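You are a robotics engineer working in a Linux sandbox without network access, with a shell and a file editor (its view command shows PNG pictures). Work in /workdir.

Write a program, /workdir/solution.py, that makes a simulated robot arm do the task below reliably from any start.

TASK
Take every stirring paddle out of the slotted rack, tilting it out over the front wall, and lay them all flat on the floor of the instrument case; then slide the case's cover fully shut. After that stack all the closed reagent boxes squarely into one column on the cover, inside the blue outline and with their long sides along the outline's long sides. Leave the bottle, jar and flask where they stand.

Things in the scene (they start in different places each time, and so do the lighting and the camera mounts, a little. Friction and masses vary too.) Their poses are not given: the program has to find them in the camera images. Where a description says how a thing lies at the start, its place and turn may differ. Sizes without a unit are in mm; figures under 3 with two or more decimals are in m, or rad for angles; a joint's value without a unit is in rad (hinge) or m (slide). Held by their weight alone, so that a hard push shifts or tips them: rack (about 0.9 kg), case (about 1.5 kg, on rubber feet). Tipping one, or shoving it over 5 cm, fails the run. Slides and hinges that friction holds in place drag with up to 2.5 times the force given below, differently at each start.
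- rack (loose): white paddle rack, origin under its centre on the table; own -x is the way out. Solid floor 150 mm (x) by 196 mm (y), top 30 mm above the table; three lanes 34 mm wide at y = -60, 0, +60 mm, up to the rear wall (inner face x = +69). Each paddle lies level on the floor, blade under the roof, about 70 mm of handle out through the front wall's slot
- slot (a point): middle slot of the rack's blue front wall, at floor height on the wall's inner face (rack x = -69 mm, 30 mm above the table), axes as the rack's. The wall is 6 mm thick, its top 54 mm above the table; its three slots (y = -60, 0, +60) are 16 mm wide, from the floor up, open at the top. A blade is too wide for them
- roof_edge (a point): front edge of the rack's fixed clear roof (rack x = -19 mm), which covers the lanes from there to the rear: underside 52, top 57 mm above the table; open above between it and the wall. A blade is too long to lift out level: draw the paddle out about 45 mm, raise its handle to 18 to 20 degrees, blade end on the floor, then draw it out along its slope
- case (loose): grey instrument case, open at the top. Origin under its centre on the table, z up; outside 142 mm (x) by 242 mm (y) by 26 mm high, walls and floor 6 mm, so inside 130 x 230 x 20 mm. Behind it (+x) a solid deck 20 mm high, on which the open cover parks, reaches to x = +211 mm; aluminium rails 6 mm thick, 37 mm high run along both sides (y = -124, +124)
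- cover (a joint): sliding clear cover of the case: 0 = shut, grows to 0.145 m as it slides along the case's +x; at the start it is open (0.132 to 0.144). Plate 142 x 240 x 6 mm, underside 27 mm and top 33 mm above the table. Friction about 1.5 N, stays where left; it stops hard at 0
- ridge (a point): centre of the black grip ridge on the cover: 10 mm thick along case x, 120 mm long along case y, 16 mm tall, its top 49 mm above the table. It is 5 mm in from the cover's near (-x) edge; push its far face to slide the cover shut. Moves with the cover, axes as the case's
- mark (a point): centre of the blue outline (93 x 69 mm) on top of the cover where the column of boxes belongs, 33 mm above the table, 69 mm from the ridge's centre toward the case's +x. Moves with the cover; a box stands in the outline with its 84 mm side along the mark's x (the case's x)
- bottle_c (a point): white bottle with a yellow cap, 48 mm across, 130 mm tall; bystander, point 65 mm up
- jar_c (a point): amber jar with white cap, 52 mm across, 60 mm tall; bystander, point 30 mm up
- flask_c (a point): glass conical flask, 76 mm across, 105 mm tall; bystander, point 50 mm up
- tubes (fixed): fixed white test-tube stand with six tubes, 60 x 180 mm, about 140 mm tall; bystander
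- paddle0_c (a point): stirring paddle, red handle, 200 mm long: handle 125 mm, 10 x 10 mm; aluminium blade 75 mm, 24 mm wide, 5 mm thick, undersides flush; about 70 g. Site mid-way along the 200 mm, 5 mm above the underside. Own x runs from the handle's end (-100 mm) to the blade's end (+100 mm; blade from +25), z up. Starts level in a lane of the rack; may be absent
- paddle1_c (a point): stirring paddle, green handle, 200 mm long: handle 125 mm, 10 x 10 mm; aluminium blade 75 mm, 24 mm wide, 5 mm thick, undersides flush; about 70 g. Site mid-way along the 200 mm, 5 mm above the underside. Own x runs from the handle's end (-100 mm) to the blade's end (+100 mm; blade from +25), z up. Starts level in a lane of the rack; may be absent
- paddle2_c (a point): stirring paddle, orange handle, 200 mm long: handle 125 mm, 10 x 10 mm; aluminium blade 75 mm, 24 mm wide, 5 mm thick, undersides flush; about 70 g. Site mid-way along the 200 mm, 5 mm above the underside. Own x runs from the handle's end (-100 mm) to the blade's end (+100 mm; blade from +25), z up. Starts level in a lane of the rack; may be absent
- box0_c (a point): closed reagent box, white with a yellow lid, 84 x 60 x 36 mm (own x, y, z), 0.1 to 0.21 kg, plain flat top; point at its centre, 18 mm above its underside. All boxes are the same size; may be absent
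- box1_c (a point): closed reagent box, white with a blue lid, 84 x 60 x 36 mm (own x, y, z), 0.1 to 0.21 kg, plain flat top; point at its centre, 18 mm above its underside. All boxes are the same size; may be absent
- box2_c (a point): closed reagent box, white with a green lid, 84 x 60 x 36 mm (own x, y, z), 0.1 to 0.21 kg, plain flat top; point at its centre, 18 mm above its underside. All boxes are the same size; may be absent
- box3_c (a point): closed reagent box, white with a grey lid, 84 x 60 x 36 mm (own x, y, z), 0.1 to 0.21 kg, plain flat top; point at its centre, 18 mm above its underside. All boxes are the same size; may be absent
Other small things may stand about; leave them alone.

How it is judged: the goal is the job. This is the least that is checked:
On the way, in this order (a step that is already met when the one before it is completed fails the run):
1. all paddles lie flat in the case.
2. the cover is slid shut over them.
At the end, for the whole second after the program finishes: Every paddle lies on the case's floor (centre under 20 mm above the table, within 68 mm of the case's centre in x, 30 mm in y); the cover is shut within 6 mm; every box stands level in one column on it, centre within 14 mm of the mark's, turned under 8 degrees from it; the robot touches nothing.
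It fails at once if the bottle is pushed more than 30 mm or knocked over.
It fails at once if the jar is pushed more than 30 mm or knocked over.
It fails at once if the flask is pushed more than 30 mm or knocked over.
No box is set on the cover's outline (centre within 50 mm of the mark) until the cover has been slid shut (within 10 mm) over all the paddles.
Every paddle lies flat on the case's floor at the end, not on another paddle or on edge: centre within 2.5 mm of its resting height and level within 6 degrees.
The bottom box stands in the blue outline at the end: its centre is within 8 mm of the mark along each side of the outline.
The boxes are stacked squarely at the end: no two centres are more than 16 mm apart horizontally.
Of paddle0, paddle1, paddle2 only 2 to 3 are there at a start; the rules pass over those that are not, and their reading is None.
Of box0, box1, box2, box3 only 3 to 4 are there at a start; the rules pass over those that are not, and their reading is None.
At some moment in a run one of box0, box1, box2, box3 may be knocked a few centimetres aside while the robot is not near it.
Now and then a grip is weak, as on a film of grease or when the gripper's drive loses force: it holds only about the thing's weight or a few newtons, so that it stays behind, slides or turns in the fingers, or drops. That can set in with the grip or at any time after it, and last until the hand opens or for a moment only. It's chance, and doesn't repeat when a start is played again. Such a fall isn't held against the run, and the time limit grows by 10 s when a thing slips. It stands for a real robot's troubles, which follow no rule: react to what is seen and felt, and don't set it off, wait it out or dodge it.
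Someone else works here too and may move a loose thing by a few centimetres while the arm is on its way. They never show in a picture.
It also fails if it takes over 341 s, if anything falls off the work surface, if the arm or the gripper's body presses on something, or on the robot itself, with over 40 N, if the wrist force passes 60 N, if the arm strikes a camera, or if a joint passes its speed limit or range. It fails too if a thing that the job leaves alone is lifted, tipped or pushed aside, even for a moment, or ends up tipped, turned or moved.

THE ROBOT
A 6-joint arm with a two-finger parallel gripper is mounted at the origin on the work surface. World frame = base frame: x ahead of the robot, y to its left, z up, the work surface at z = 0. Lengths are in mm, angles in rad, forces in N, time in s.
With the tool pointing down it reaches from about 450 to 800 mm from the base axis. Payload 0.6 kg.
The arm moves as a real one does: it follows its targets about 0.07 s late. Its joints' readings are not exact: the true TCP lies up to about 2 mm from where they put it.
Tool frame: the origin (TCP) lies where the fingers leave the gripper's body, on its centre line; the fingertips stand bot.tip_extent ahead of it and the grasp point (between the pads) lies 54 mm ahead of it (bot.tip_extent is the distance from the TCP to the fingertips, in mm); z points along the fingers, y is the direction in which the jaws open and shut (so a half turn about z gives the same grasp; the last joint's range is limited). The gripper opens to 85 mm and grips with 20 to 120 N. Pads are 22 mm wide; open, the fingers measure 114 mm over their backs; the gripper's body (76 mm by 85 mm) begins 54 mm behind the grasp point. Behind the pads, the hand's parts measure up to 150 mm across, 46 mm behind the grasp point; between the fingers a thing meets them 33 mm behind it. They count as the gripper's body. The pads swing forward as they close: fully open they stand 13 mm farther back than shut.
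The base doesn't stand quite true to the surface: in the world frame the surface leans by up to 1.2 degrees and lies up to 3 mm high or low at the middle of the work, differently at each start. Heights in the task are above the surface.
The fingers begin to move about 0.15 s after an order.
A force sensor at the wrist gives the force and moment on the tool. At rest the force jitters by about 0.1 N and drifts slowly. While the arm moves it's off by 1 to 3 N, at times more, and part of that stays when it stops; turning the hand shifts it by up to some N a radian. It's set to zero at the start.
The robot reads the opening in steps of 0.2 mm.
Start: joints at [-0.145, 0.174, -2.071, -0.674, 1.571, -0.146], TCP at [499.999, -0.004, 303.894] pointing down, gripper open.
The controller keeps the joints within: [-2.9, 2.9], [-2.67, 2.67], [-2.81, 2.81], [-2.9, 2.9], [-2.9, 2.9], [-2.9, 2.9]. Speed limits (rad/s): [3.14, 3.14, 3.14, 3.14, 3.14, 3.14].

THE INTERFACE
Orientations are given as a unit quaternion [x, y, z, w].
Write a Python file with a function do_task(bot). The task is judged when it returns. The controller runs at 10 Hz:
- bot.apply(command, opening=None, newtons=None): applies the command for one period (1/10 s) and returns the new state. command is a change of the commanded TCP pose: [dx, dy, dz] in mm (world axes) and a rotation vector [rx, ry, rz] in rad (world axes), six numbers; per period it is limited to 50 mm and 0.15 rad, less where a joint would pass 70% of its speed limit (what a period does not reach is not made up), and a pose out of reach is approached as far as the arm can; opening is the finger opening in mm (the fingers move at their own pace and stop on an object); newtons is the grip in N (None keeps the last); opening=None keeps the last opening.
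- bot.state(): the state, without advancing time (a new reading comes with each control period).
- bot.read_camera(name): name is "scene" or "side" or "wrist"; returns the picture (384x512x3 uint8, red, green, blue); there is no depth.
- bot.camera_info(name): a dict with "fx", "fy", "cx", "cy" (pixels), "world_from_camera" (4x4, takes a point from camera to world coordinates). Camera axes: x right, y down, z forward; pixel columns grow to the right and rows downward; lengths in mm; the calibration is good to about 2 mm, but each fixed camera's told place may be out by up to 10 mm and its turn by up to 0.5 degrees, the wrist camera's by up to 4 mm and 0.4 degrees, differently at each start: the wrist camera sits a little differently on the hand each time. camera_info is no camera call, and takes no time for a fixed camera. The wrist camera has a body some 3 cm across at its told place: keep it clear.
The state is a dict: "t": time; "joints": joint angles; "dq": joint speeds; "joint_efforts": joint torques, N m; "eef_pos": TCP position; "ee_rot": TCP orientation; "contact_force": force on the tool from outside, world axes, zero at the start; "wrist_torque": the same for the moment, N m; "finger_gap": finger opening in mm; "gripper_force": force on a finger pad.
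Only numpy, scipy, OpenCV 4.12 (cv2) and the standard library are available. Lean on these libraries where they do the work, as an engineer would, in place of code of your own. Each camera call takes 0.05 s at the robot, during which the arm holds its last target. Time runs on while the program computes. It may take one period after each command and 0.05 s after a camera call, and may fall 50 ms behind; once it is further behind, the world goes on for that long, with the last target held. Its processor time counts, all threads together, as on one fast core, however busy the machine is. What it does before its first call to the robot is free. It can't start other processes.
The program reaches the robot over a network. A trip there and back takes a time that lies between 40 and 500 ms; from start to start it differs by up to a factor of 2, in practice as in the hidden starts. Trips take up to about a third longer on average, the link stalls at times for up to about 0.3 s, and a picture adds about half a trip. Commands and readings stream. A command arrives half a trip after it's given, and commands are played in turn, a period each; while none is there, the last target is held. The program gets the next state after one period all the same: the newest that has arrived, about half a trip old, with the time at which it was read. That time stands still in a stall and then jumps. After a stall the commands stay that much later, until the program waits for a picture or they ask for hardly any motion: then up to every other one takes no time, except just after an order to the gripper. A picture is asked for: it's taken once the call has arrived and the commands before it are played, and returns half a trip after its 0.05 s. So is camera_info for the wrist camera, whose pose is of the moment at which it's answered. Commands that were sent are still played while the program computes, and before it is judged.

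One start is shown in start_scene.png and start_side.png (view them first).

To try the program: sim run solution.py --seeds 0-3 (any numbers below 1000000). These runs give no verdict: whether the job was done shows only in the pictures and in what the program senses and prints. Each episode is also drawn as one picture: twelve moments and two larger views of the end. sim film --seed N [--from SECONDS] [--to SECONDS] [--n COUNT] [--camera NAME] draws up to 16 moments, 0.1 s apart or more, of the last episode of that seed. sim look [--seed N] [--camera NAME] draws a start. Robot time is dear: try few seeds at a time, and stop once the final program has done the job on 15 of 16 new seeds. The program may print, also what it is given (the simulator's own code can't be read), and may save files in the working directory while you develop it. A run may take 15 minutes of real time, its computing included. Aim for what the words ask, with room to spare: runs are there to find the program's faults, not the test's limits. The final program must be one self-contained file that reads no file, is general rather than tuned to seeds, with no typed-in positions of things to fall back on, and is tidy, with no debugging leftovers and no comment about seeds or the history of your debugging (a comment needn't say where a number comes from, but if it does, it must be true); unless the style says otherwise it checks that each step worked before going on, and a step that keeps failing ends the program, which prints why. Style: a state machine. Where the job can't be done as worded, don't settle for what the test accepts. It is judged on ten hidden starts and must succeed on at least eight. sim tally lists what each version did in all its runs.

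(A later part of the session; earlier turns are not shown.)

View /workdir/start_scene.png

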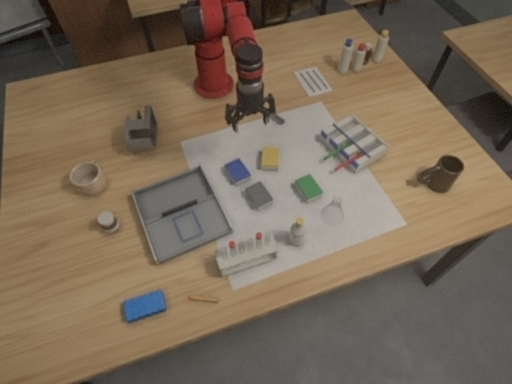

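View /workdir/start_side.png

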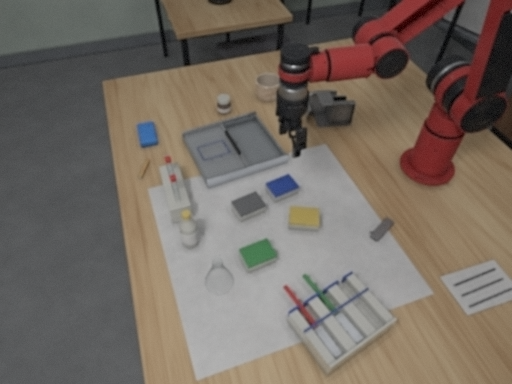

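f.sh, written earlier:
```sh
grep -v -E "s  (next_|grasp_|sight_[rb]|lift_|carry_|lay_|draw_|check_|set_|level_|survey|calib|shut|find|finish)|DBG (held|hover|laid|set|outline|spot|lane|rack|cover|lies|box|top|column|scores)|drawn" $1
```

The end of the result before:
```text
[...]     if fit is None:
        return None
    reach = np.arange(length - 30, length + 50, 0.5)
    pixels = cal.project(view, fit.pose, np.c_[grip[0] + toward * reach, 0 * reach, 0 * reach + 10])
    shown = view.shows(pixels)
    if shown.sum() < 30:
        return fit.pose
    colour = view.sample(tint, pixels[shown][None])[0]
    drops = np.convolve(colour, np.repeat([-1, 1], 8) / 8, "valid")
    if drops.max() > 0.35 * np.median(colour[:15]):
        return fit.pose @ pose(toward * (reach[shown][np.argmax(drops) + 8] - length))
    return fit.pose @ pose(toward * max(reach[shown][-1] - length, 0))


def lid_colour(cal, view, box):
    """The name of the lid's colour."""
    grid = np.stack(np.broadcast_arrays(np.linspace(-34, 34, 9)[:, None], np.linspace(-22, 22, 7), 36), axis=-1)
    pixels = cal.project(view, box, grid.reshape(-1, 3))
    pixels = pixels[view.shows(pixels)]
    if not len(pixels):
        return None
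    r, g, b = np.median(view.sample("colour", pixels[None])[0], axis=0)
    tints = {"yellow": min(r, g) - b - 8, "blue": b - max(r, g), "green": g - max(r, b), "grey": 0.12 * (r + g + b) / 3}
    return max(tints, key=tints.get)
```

```bash
cd /workdir; sh f.sh e1.txt; ls -t pics | head -20; sim tally | tail -20; cat pv.py lg.py
```

```bash
cd /workdir; grep -E "tag|DBG (outline|top|column)" e1.txt
```

```text
seed 6: ran (185.17 s, 3.54 s of it while the program computed)
  peaks (forces smoothed over 0.04 s; joint_speed as a share of its limit): {'wrist_N': 26.44, 'joint_speed': 0.48}; upsets: ['box0 knocked at 21.8 s']
  printed:
    tag e_27100
      31.1 s    DBG cal (0, 0) [0.75 0.23 0.11 0.05 0.14 0.07] [ 0.63 -0.67  0.  ]
      31.1 s    DBG felt minus seen: -0.0 -1.7; cover open 140.0 mm
      67.0 s    the grip is feeble: gripping again
      97.6 s    DBG stop True 0.5
     101.7 s    the cover is open 0.0 mm
     183.7 s    the cover is open 0.0 mm
     183.7 s  done: 2 paddles in the shut case, 4 boxes stacked on it
seed 7: ran (209.28 s, 2.89 s of it while the program computed)
  peaks (forces smoothed over 0.04 s; joint_speed as a share of its limit): {'wrist_N': 25.72, 'joint_speed': 0.48}; upsets: ['box1 knocked at 33.3 s']
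  printed:
    tag e_92929
      31.7 s    DBG cal (0, 0) [1.41 0.18 0.16 0.1  0.17 0.22] [0.54 2.19 0.  ]
      31.7 s    DBG felt minus seen: 1.3 0.4; cover open 140.5 mm
     121.3 s    DBG stop True -0.8
     125.2 s    the cover is open 0.0 mm
     199.9 s    it has slid 4 mm and turned -7 degrees
     207.8 s    the cover is open 0.0 mm
     207.8 s  done: 3 paddles in the shut case, 4 boxes stacked on it
seed 8: ran (174.57 s, 3.18 s of it while the program computed)
  peaks (forces smoothed over 0.04 s; joint_speed as a share of its limit): {'wrist_N': 23.63, 'joint_speed': 0.5}; upsets: ['case was moved 16 mm at 14.7 s', 'box3 knocked at 17.2 s']
  printed:
    tag e_52140
      31.8 s    DBG cal (0, 0) [0.19 0.31 0.1  0.14 0.15 0.19] [ 1.51  1.58 -0.  ]
      31.8 s    DBG felt minus seen: 2.3 0.8; cover open 133.0 mm
      97.4 s    DBG stop True 0.1
     101.2 s    the cover is open 0.0 mm
     173.1 s    the cover is open 0.0 mm
     173.1 s  done: 2 paddles in the shut case, 3 boxes stacked on it
seed 9: ran (185.52 s, 3.07 s of it while the program computed)
  peaks (forces smoothed over 0.04 s; joint_speed as a share of its limit): {'wrist_N': 15.77, 'joint_speed': 0.47}; upsets: ['case was moved 22 mm at 14.2 s', 'box3 knocked at 47.0 s']
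  printed:
    tag e_28432
      31.3 s    DBG cal (0, 0) [0.81 0.25 0.31 0.04 0.12 0.16] [ 0.78 -0.67 -0.  ]
      31.3 s    DBG felt minus seen: 1.9 -0.2; cover open 132.0 mm
      63.6 s    the grip is feeble: gripping again
      93.9 s    DBG stop True 0.4
      97.7 s    the cover is open 0.0 mm
     116.9 s    the box's seat has been moved
     116.9 s  sight_seat
     184.1 s    the cover is open 0.5 mm
     184.1 s  done: 2 paddles in the shut case, 4 boxes stacked on it
seed 10: ran (198.33 s, 3.1 s of it while the program computed)
  peaks (forces smoothed over 0.04 s; joint_speed as a share of its limit): {'wrist_N': 31.38, 'joint_speed': 0.45}; upsets: ['box2 knocked at 17.9 s']
  printed:
    tag e_26766
      32.6 s    DBG cal (0, 0) [0.18 0.29 0.15 0.05 0.1  0.16] [ 3.03  2.48 -0.  ]
      32.6 s    DBG felt minus seen: 4.9 2.9; cover open 137.0 mm
     120.7 s    DBG stop True 0.1
     124.5 s    the cover is open 0.0 mm
     196.9 s    the cover is open 0.0 mm
     196.9 s  done: 3 paddles in the shut case, 3 boxes stacked on it
seed 11: ran (176.84 s, 3.5 s of it while the program computed)
  peaks (forces smoothed over 0.04 s; joint_speed as a share of its limit): {'wrist_N': 29.28, 'joint_speed': 0.49}; upsets: ['box2 knocked at 25.7 s']
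  printed:
    tag e_95230
      33.3 s    DBG cal (0, 0) [1.03 0.19 0.15 0.27 0.11 0.27] [ 3.26  0.24 -0.  ]
      33.3 s    DBG felt minus seen: 3.8 2.5; cover open 143.0 mm
      96.0 s    DBG stop True 0.1
      99.8 s    the cover is open 0.0 mm
     165.6 s    the grey box is not where it was
     175.4 s    the cover is open 0.0 mm
     175.4 s  done: 2 paddles in the shut case, 3 boxes stacked on it
6 run
film_28_11.png
film_28_10.png
film_28_9.png
film_28_8.png
film_28_7.png
film_28_6.png
film_22_5.png
film_21_9.png
film_21_8.png
film_21_7.png
film_21_6.png
film_21_5.png
film_16_7.png
film_16_6.png
film_16_5.png
film_16_4.png
film_16_3.png
film_16_2.png
film_10_3.png
film_10_2.png
version 1, probe.py: 1 runs, on seeds 0; peak wrist force 1 N, highest fall 0 mm, largest shift of a thing to be left alone 0 mm
version 2, run.py: 2 runs, on seeds 4-5; peak wrist force 27 N, highest fall 0 mm, largest shift of a thing to be left alone 1 mm
version 3, run.py: 1 runs, on seeds 5; peak wrist force 22 N, highest fall 0 mm, largest shift of a thing to be left alone 1 mm
version 4, run.py: 1 runs, on seeds 5; peak wrist force 22 N, highest fall 0 mm, largest shift of a thing to be left alone 1 mm
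version 5, run.py: 1 runs, on seeds 5; peak wrist force 34 N, highest fall 0 mm, largest shift of a thing to be left alone 0 mm
version 6, run.py: 4 runs, on seeds 0-3; peak wrist force 29 N, highest fall 14 mm, largest shift of a thing to be left alone 1 mm
version 7, run.py: 6 runs, on seeds 2-7; peak wrist force 60 N, highest fall 7 mm, largest shift of a thing to be left alone 417 mm
version 8, run.py: 5 runs, on seeds 5-9; peak wrist force 26 N, highest fall 0 mm, largest shift of a thing to be left alone 2 mm
version 9, run.py: 1 runs, on seeds 5; peak wrist force 21 N, highest fall 0 mm, largest shift of a thing to be left alone 0 mm
version 10, run.py: 6 runs, on seeds 6-11; peak wrist force 31 N, highest fall 1 mm, largest shift of a thing to be left alone 2 mm
The program as it stands hasn't run.
# pv.py tag t0 t1 : montage of the wrist pictures
import pickle,numpy as np,sys,cv2
D=pickle.load(open('d/%s.pkl'%sys.argv[1],'rb'));I=[]
for p in D['pics']:
    if float(sys.argv[2])<p[1]['t']<float(sys.argv[3]):
        im=np.clip(p[0][...,::-1]*1.3,0,255).astype('u1').copy();cv2.putText(im,'%.1f'%p[1]['t'],(5,20),0,.6,(0,255,255),2);I.append(im)
n=4 if len(I)>9 else 3
while len(I)%n:I.append(I[0]*0)
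cv2.imwrite('m.png',np.vstack([np.hstack(I[i:i+n]) for i in range(0,len(I),n)]))
import pickle,numpy as np,sys
np.set_printoptions(precision=2,suppress=True,linewidth=160)
D=pickle.load(open('d/%s.pkl'%sys.argv[1],'rb'))
for c,o,n,s in D['log']:
    if float(sys.argv[2])<s['t']<float(sys.argv[3]): print('%.2f'%s['t'],np.array(c[:3]),o,s['eef_pos'],s['contact_force'],s['wrist_torque'],round(s['finger_gap'],1),round(s['gripper_force'],1))
```

```text
    tag e_27100
     121.5 s    DBG outline [ 1.41  0.42  0.   -0.    0.    0.  ] 0.47 0.83
     127.1 s    DBG column (array([ 0.39,  0.8 ,  0.  , -0.  ,  0.  ,  0.  ]), 1.0, 0.81, np.float64(11.6))
     138.3 s    DBG top (array([-0.03, -0.41,  0.  , -0.  ,  0.  ,  0.  ]), 0.38, 1.0, np.float64(19.7))
     144.2 s    DBG column (array([ 0.23,  0.38,  0.  , -0.  ,  0.  ,  0.  ]), 1.0, 1.0, np.float64(14.8))
     156.2 s    DBG top (array([0.34, 1.32, 0.  , 0.01, 0.  , 0.  ]), 0.38, 0.73, np.float64(11.0))
     161.8 s    DBG column (array([-0.08,  0.35,  0.  , -0.  ,  0.  ,  0.  ]), 1.0, 1.0, np.float64(17.3))
     175.1 s    DBG top (array([ 1.39, -0.34,  0.  , -0.  ,  0.  ,  0.  ]), 0.38, 0.73, np.float64(14.6))
     180.8 s    DBG column (array([-0.37,  0.77,  0.  ,  0.  ,  0.  ,  0.  ]), 1.0, 1.0, np.float64(15.8))
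    tag e_92929
     145.6 s    DBG outline [ 0.9  -0.04  0.   -0.01  0.    0.  ] 0.48 0.89
     151.3 s    DBG column (array([0.7 , 0.05, 0.  , 0.  , 0.  , 0.  ]), 1.0, 1.0, np.float64(19.0))
     162.6 s    DBG top (array([ 0.93, -0.52,  0.  , -0.  ,  0.  ,  0.  ]), 0.38, 1.0, np.float64(17.9))
     168.3 s    DBG column (array([ 0.68,  0.26,  0.  , -0.  ,  0.  ,  0.  ]), 1.0, 1.0, np.float64(18.2))
     180.4 s    DBG top (array([ 2.13, -0.86,  0.  ,  0.01,  0.  ,  0.  ]), 0.38, 0.92, np.float64(16.8))
     186.1 s    DBG column (array([0.51, 0.3 , 0.  , 0.  , 0.  , 0.  ]), 1.0, 1.0, np.float64(17.0))
     199.9 s    DBG top (array([ 0.37, -0.34,  0.  , -0.  ,  0.  ,  0.  ]), 0.32, 1.0, np.float64(19.2))
     205.1 s    DBG column (array([-1.38,  1.25,  0.  , -0.01,  0.  ,  0.  ]), 1.0, 0.88, np.float64(12.4))
    tag e_52140
     120.6 s    DBG outline [ 1.04  0.69  0.   -0.    0.    0.  ] 0.49 0.82
     126.5 s    DBG column (array([0.93, 0.48, 0.  , 0.01, 0.  , 0.  ]), 1.0, 0.74, np.float64(10.3))
     139.4 s    DBG top (array([ 0.18, -0.68,  0.  ,  0.01,  0.  ,  0.  ]), 0.38, 1.0, np.float64(19.7))
     145.2 s    DBG column (array([-0.05, -0.24,  0.  ,  0.  ,  0.  ,  0.  ]), 1.0, 0.99, np.float64(11.7))
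     158.5 s    DBG top (array([ 1.78,  2.01,  0.  , -0.01,  0.  ,  0.  ]), 0.38, 0.81, np.float64(15.1))
     164.2 s    DBG column (array([-0.23, -0.15,  0.  ,  0.  ,  0.  ,  0.  ]), 1.0, 0.94, np.float64(11.9))
    tag e_28432
     116.9 s    DBG outline [ 0.87  0.79  0.   -0.01  0.    0.  ] 0.48 0.79
     126.2 s    DBG column (array([ 0.43,  0.46,  0.  , -0.  ,  0.  ,  0.  ]), 1.0, 0.99, np.float64(15.4))
     138.3 s    DBG top (array([-0.17,  0.76,  0.  , -0.02,  0.  ,  0.  ]), 0.38, 0.85, np.float64(14.8))
     143.9 s    DBG column (array([2.58, 0.23, 0.  , 0.  , 0.  , 0.  ]), 1.0, 0.76, np.float64(10.7))
     156.8 s    DBG top (array([-0.1 , -0.23,  0.  , -0.  ,  0.  ,  0.  ]), 0.41, 0.93, np.float64(16.0))
     162.6 s    DBG column (array([0.32, 0.61, 0.  , 0.  , 0.  , 0.  ]), 1.0, 0.99, np.float64(11.2))
     175.8 s    DBG top (array([-0.56, -0.44,  0.  ,  0.  ,  0.  ,  0.  ]), 0.35, 0.88, np.float64(15.7))
     181.5 s    DBG column (array([ 0.28,  0.81,  0.  , -0.  ,  0.  ,  0.  ]), 1.0, 1.0, np.float64(19.2))
    tag e_26766
     144.7 s    DBG outline [ 0.94  0.75  0.   -0.    0.    0.  ] 0.53 0.81
     150.5 s    DBG column (array([0.56, 0.49, 0.  , 0.  , 0.  , 0.  ]), 1.0, 0.99, np.float64(15.4))
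     162.8 s    DBG top (array([ 0.16, -1.51,  0.  ,  0.03,  0.  ,  0.  ]), 0.37, 1.0, np.float64(19.3))
     168.8 s    DBG column (array([ 0.45,  0.57,  0.  , -0.  ,  0.  ,  0.  ]), 1.0, 1.0, np.float64(18.6))
     181.9 s    DBG top (array([-0.04, -0.28,  0.  , -0.  ,  0.  ,  0.  ]), 0.38, 0.96, np.float64(18.2))
     187.7 s    DBG column (array([-0.07,  0.86,  0.  , -0.01,  0.  ,  0.  ]), 1.0, 0.94, np.float64(14.2))
    tag e_95230
     119.8 s    DBG outline [ 0.83  0.24  0.   -0.01  0.    0.  ] 0.48 0.88
     125.6 s    DBG column (array([ 0.12, -0.4 ,  0.  ,  0.01,  0.  ,  0.  ]), 1.0, 0.94, np.float64(14.9))
     136.6 s    DBG top (array([ 1.19, -0.73,  0.  ,  0.02,  0.  ,  0.  ]), 0.38, 0.85, np.float64(15.3))
     142.3 s    DBG column (array([-0.02, -0.03,  0.  , -0.  ,  0.  ,  0.  ]), 1.0, 1.0, np.float64(20.0))
     155.9 s    DBG top (array([ 2.04, -0.6 ,  0.  ,  0.  ,  0.  ,  0.  ]), 0.38, 0.96, np.float64(19.2))
     161.9 s    DBG column (array([-0.66,  0.02,  0.  ,  0.  ,  0.  ,  0.  ]), 1.0, 0.99, np.float64(14.0))
```

View /workdir/pics/film_28_7.png

```bash
cd /workdir; python3 pv.py e_28432 110 128; cat off.py; sim --help
```

View /workdir/m.png

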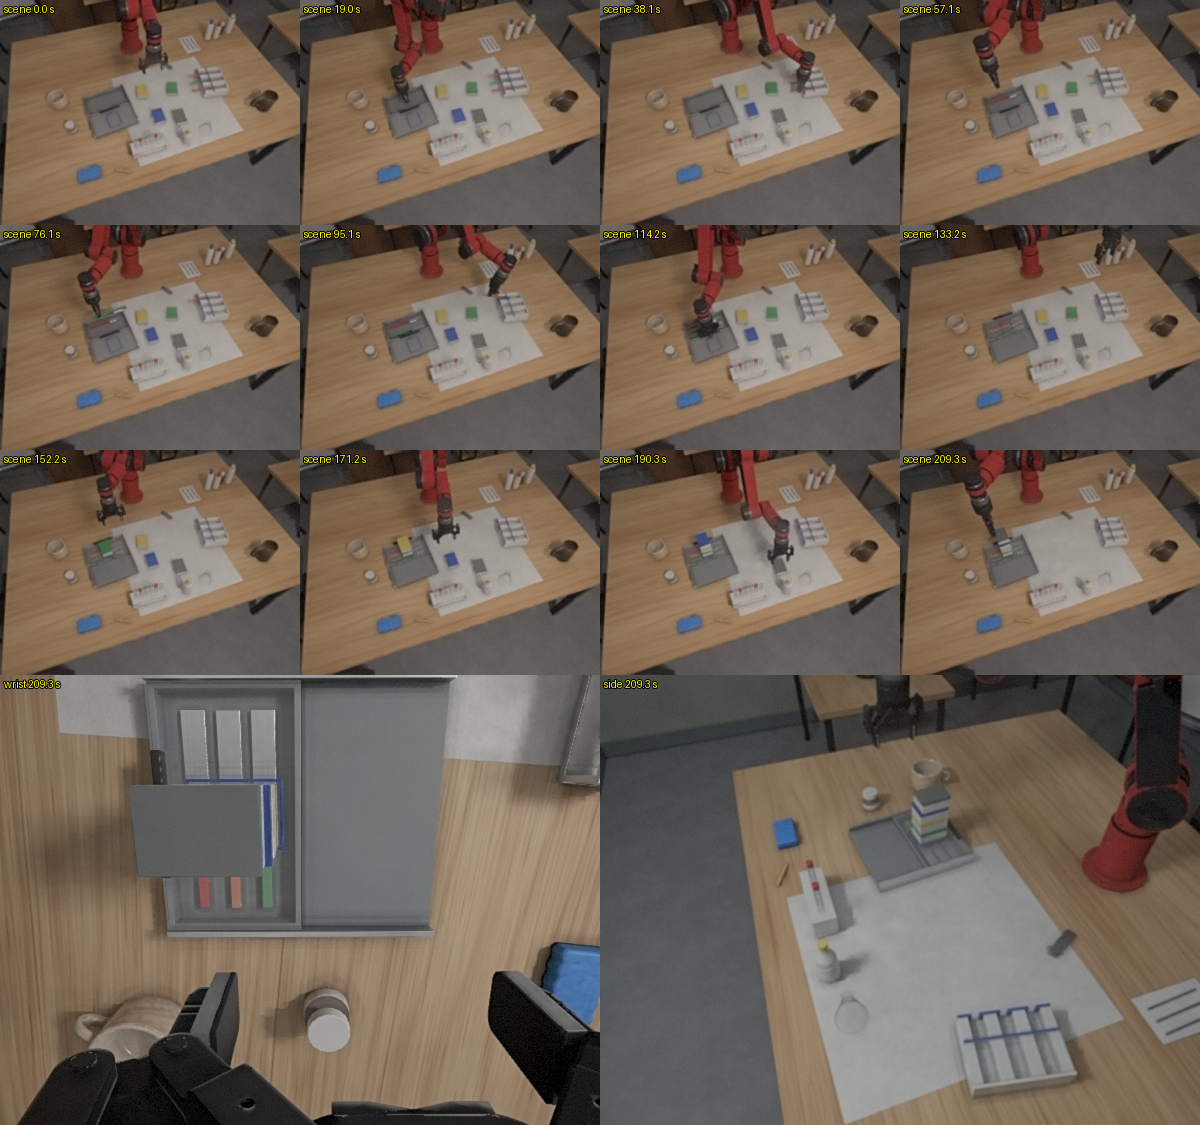

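```text
exec(open('core.py').read())
import pickle,time,glob
np.set_printoptions(precision=2,suppress=True,linewidth=160)
def tool(s):
    T=np.eye(4);T[:3,:3]=Rotation.from_quat(s['ee_rot']).as_matrix();T[:3,3]=s['eef_pos'];return T
def load(tag):
    D=pickle.load(open('d/%s.pkl'%tag,'rb'));cal=Calibration.__new__(Calibration);cal.__dict__.update(D['cal']);return D,cal
def pic(D,t):
    p=min(D['pics'],key=lambda p:abs(p[1]['t']-t));return View(p[0],tool(p[1])),p[2]
def draw(cal,v,items):
    im=cv2.resize(np.clip(v.rgb[...,::-1]*1.4*(.6+.4*v.free[...,None]),0,255).astype('u1'),None,fx=2,fy=2,interpolation=cv2.INTER_CUBIC)
    for bl,T in items:
        eye=(inv(T)@cal.camera(v))[:3,3]
        for b in bl:
            for p in cal.project(v,T,b.outline(eye)[:,:3]): cv2.circle(im,tuple(np.rint(p*2+.5).astype(int)),1,(0,255,255),-1)
    return im
usage: sim [-h] {run,look,film,tally} ...

positional arguments:
  {run,look,film,tally}

options:
  -h, --help            show this help message and exit
```

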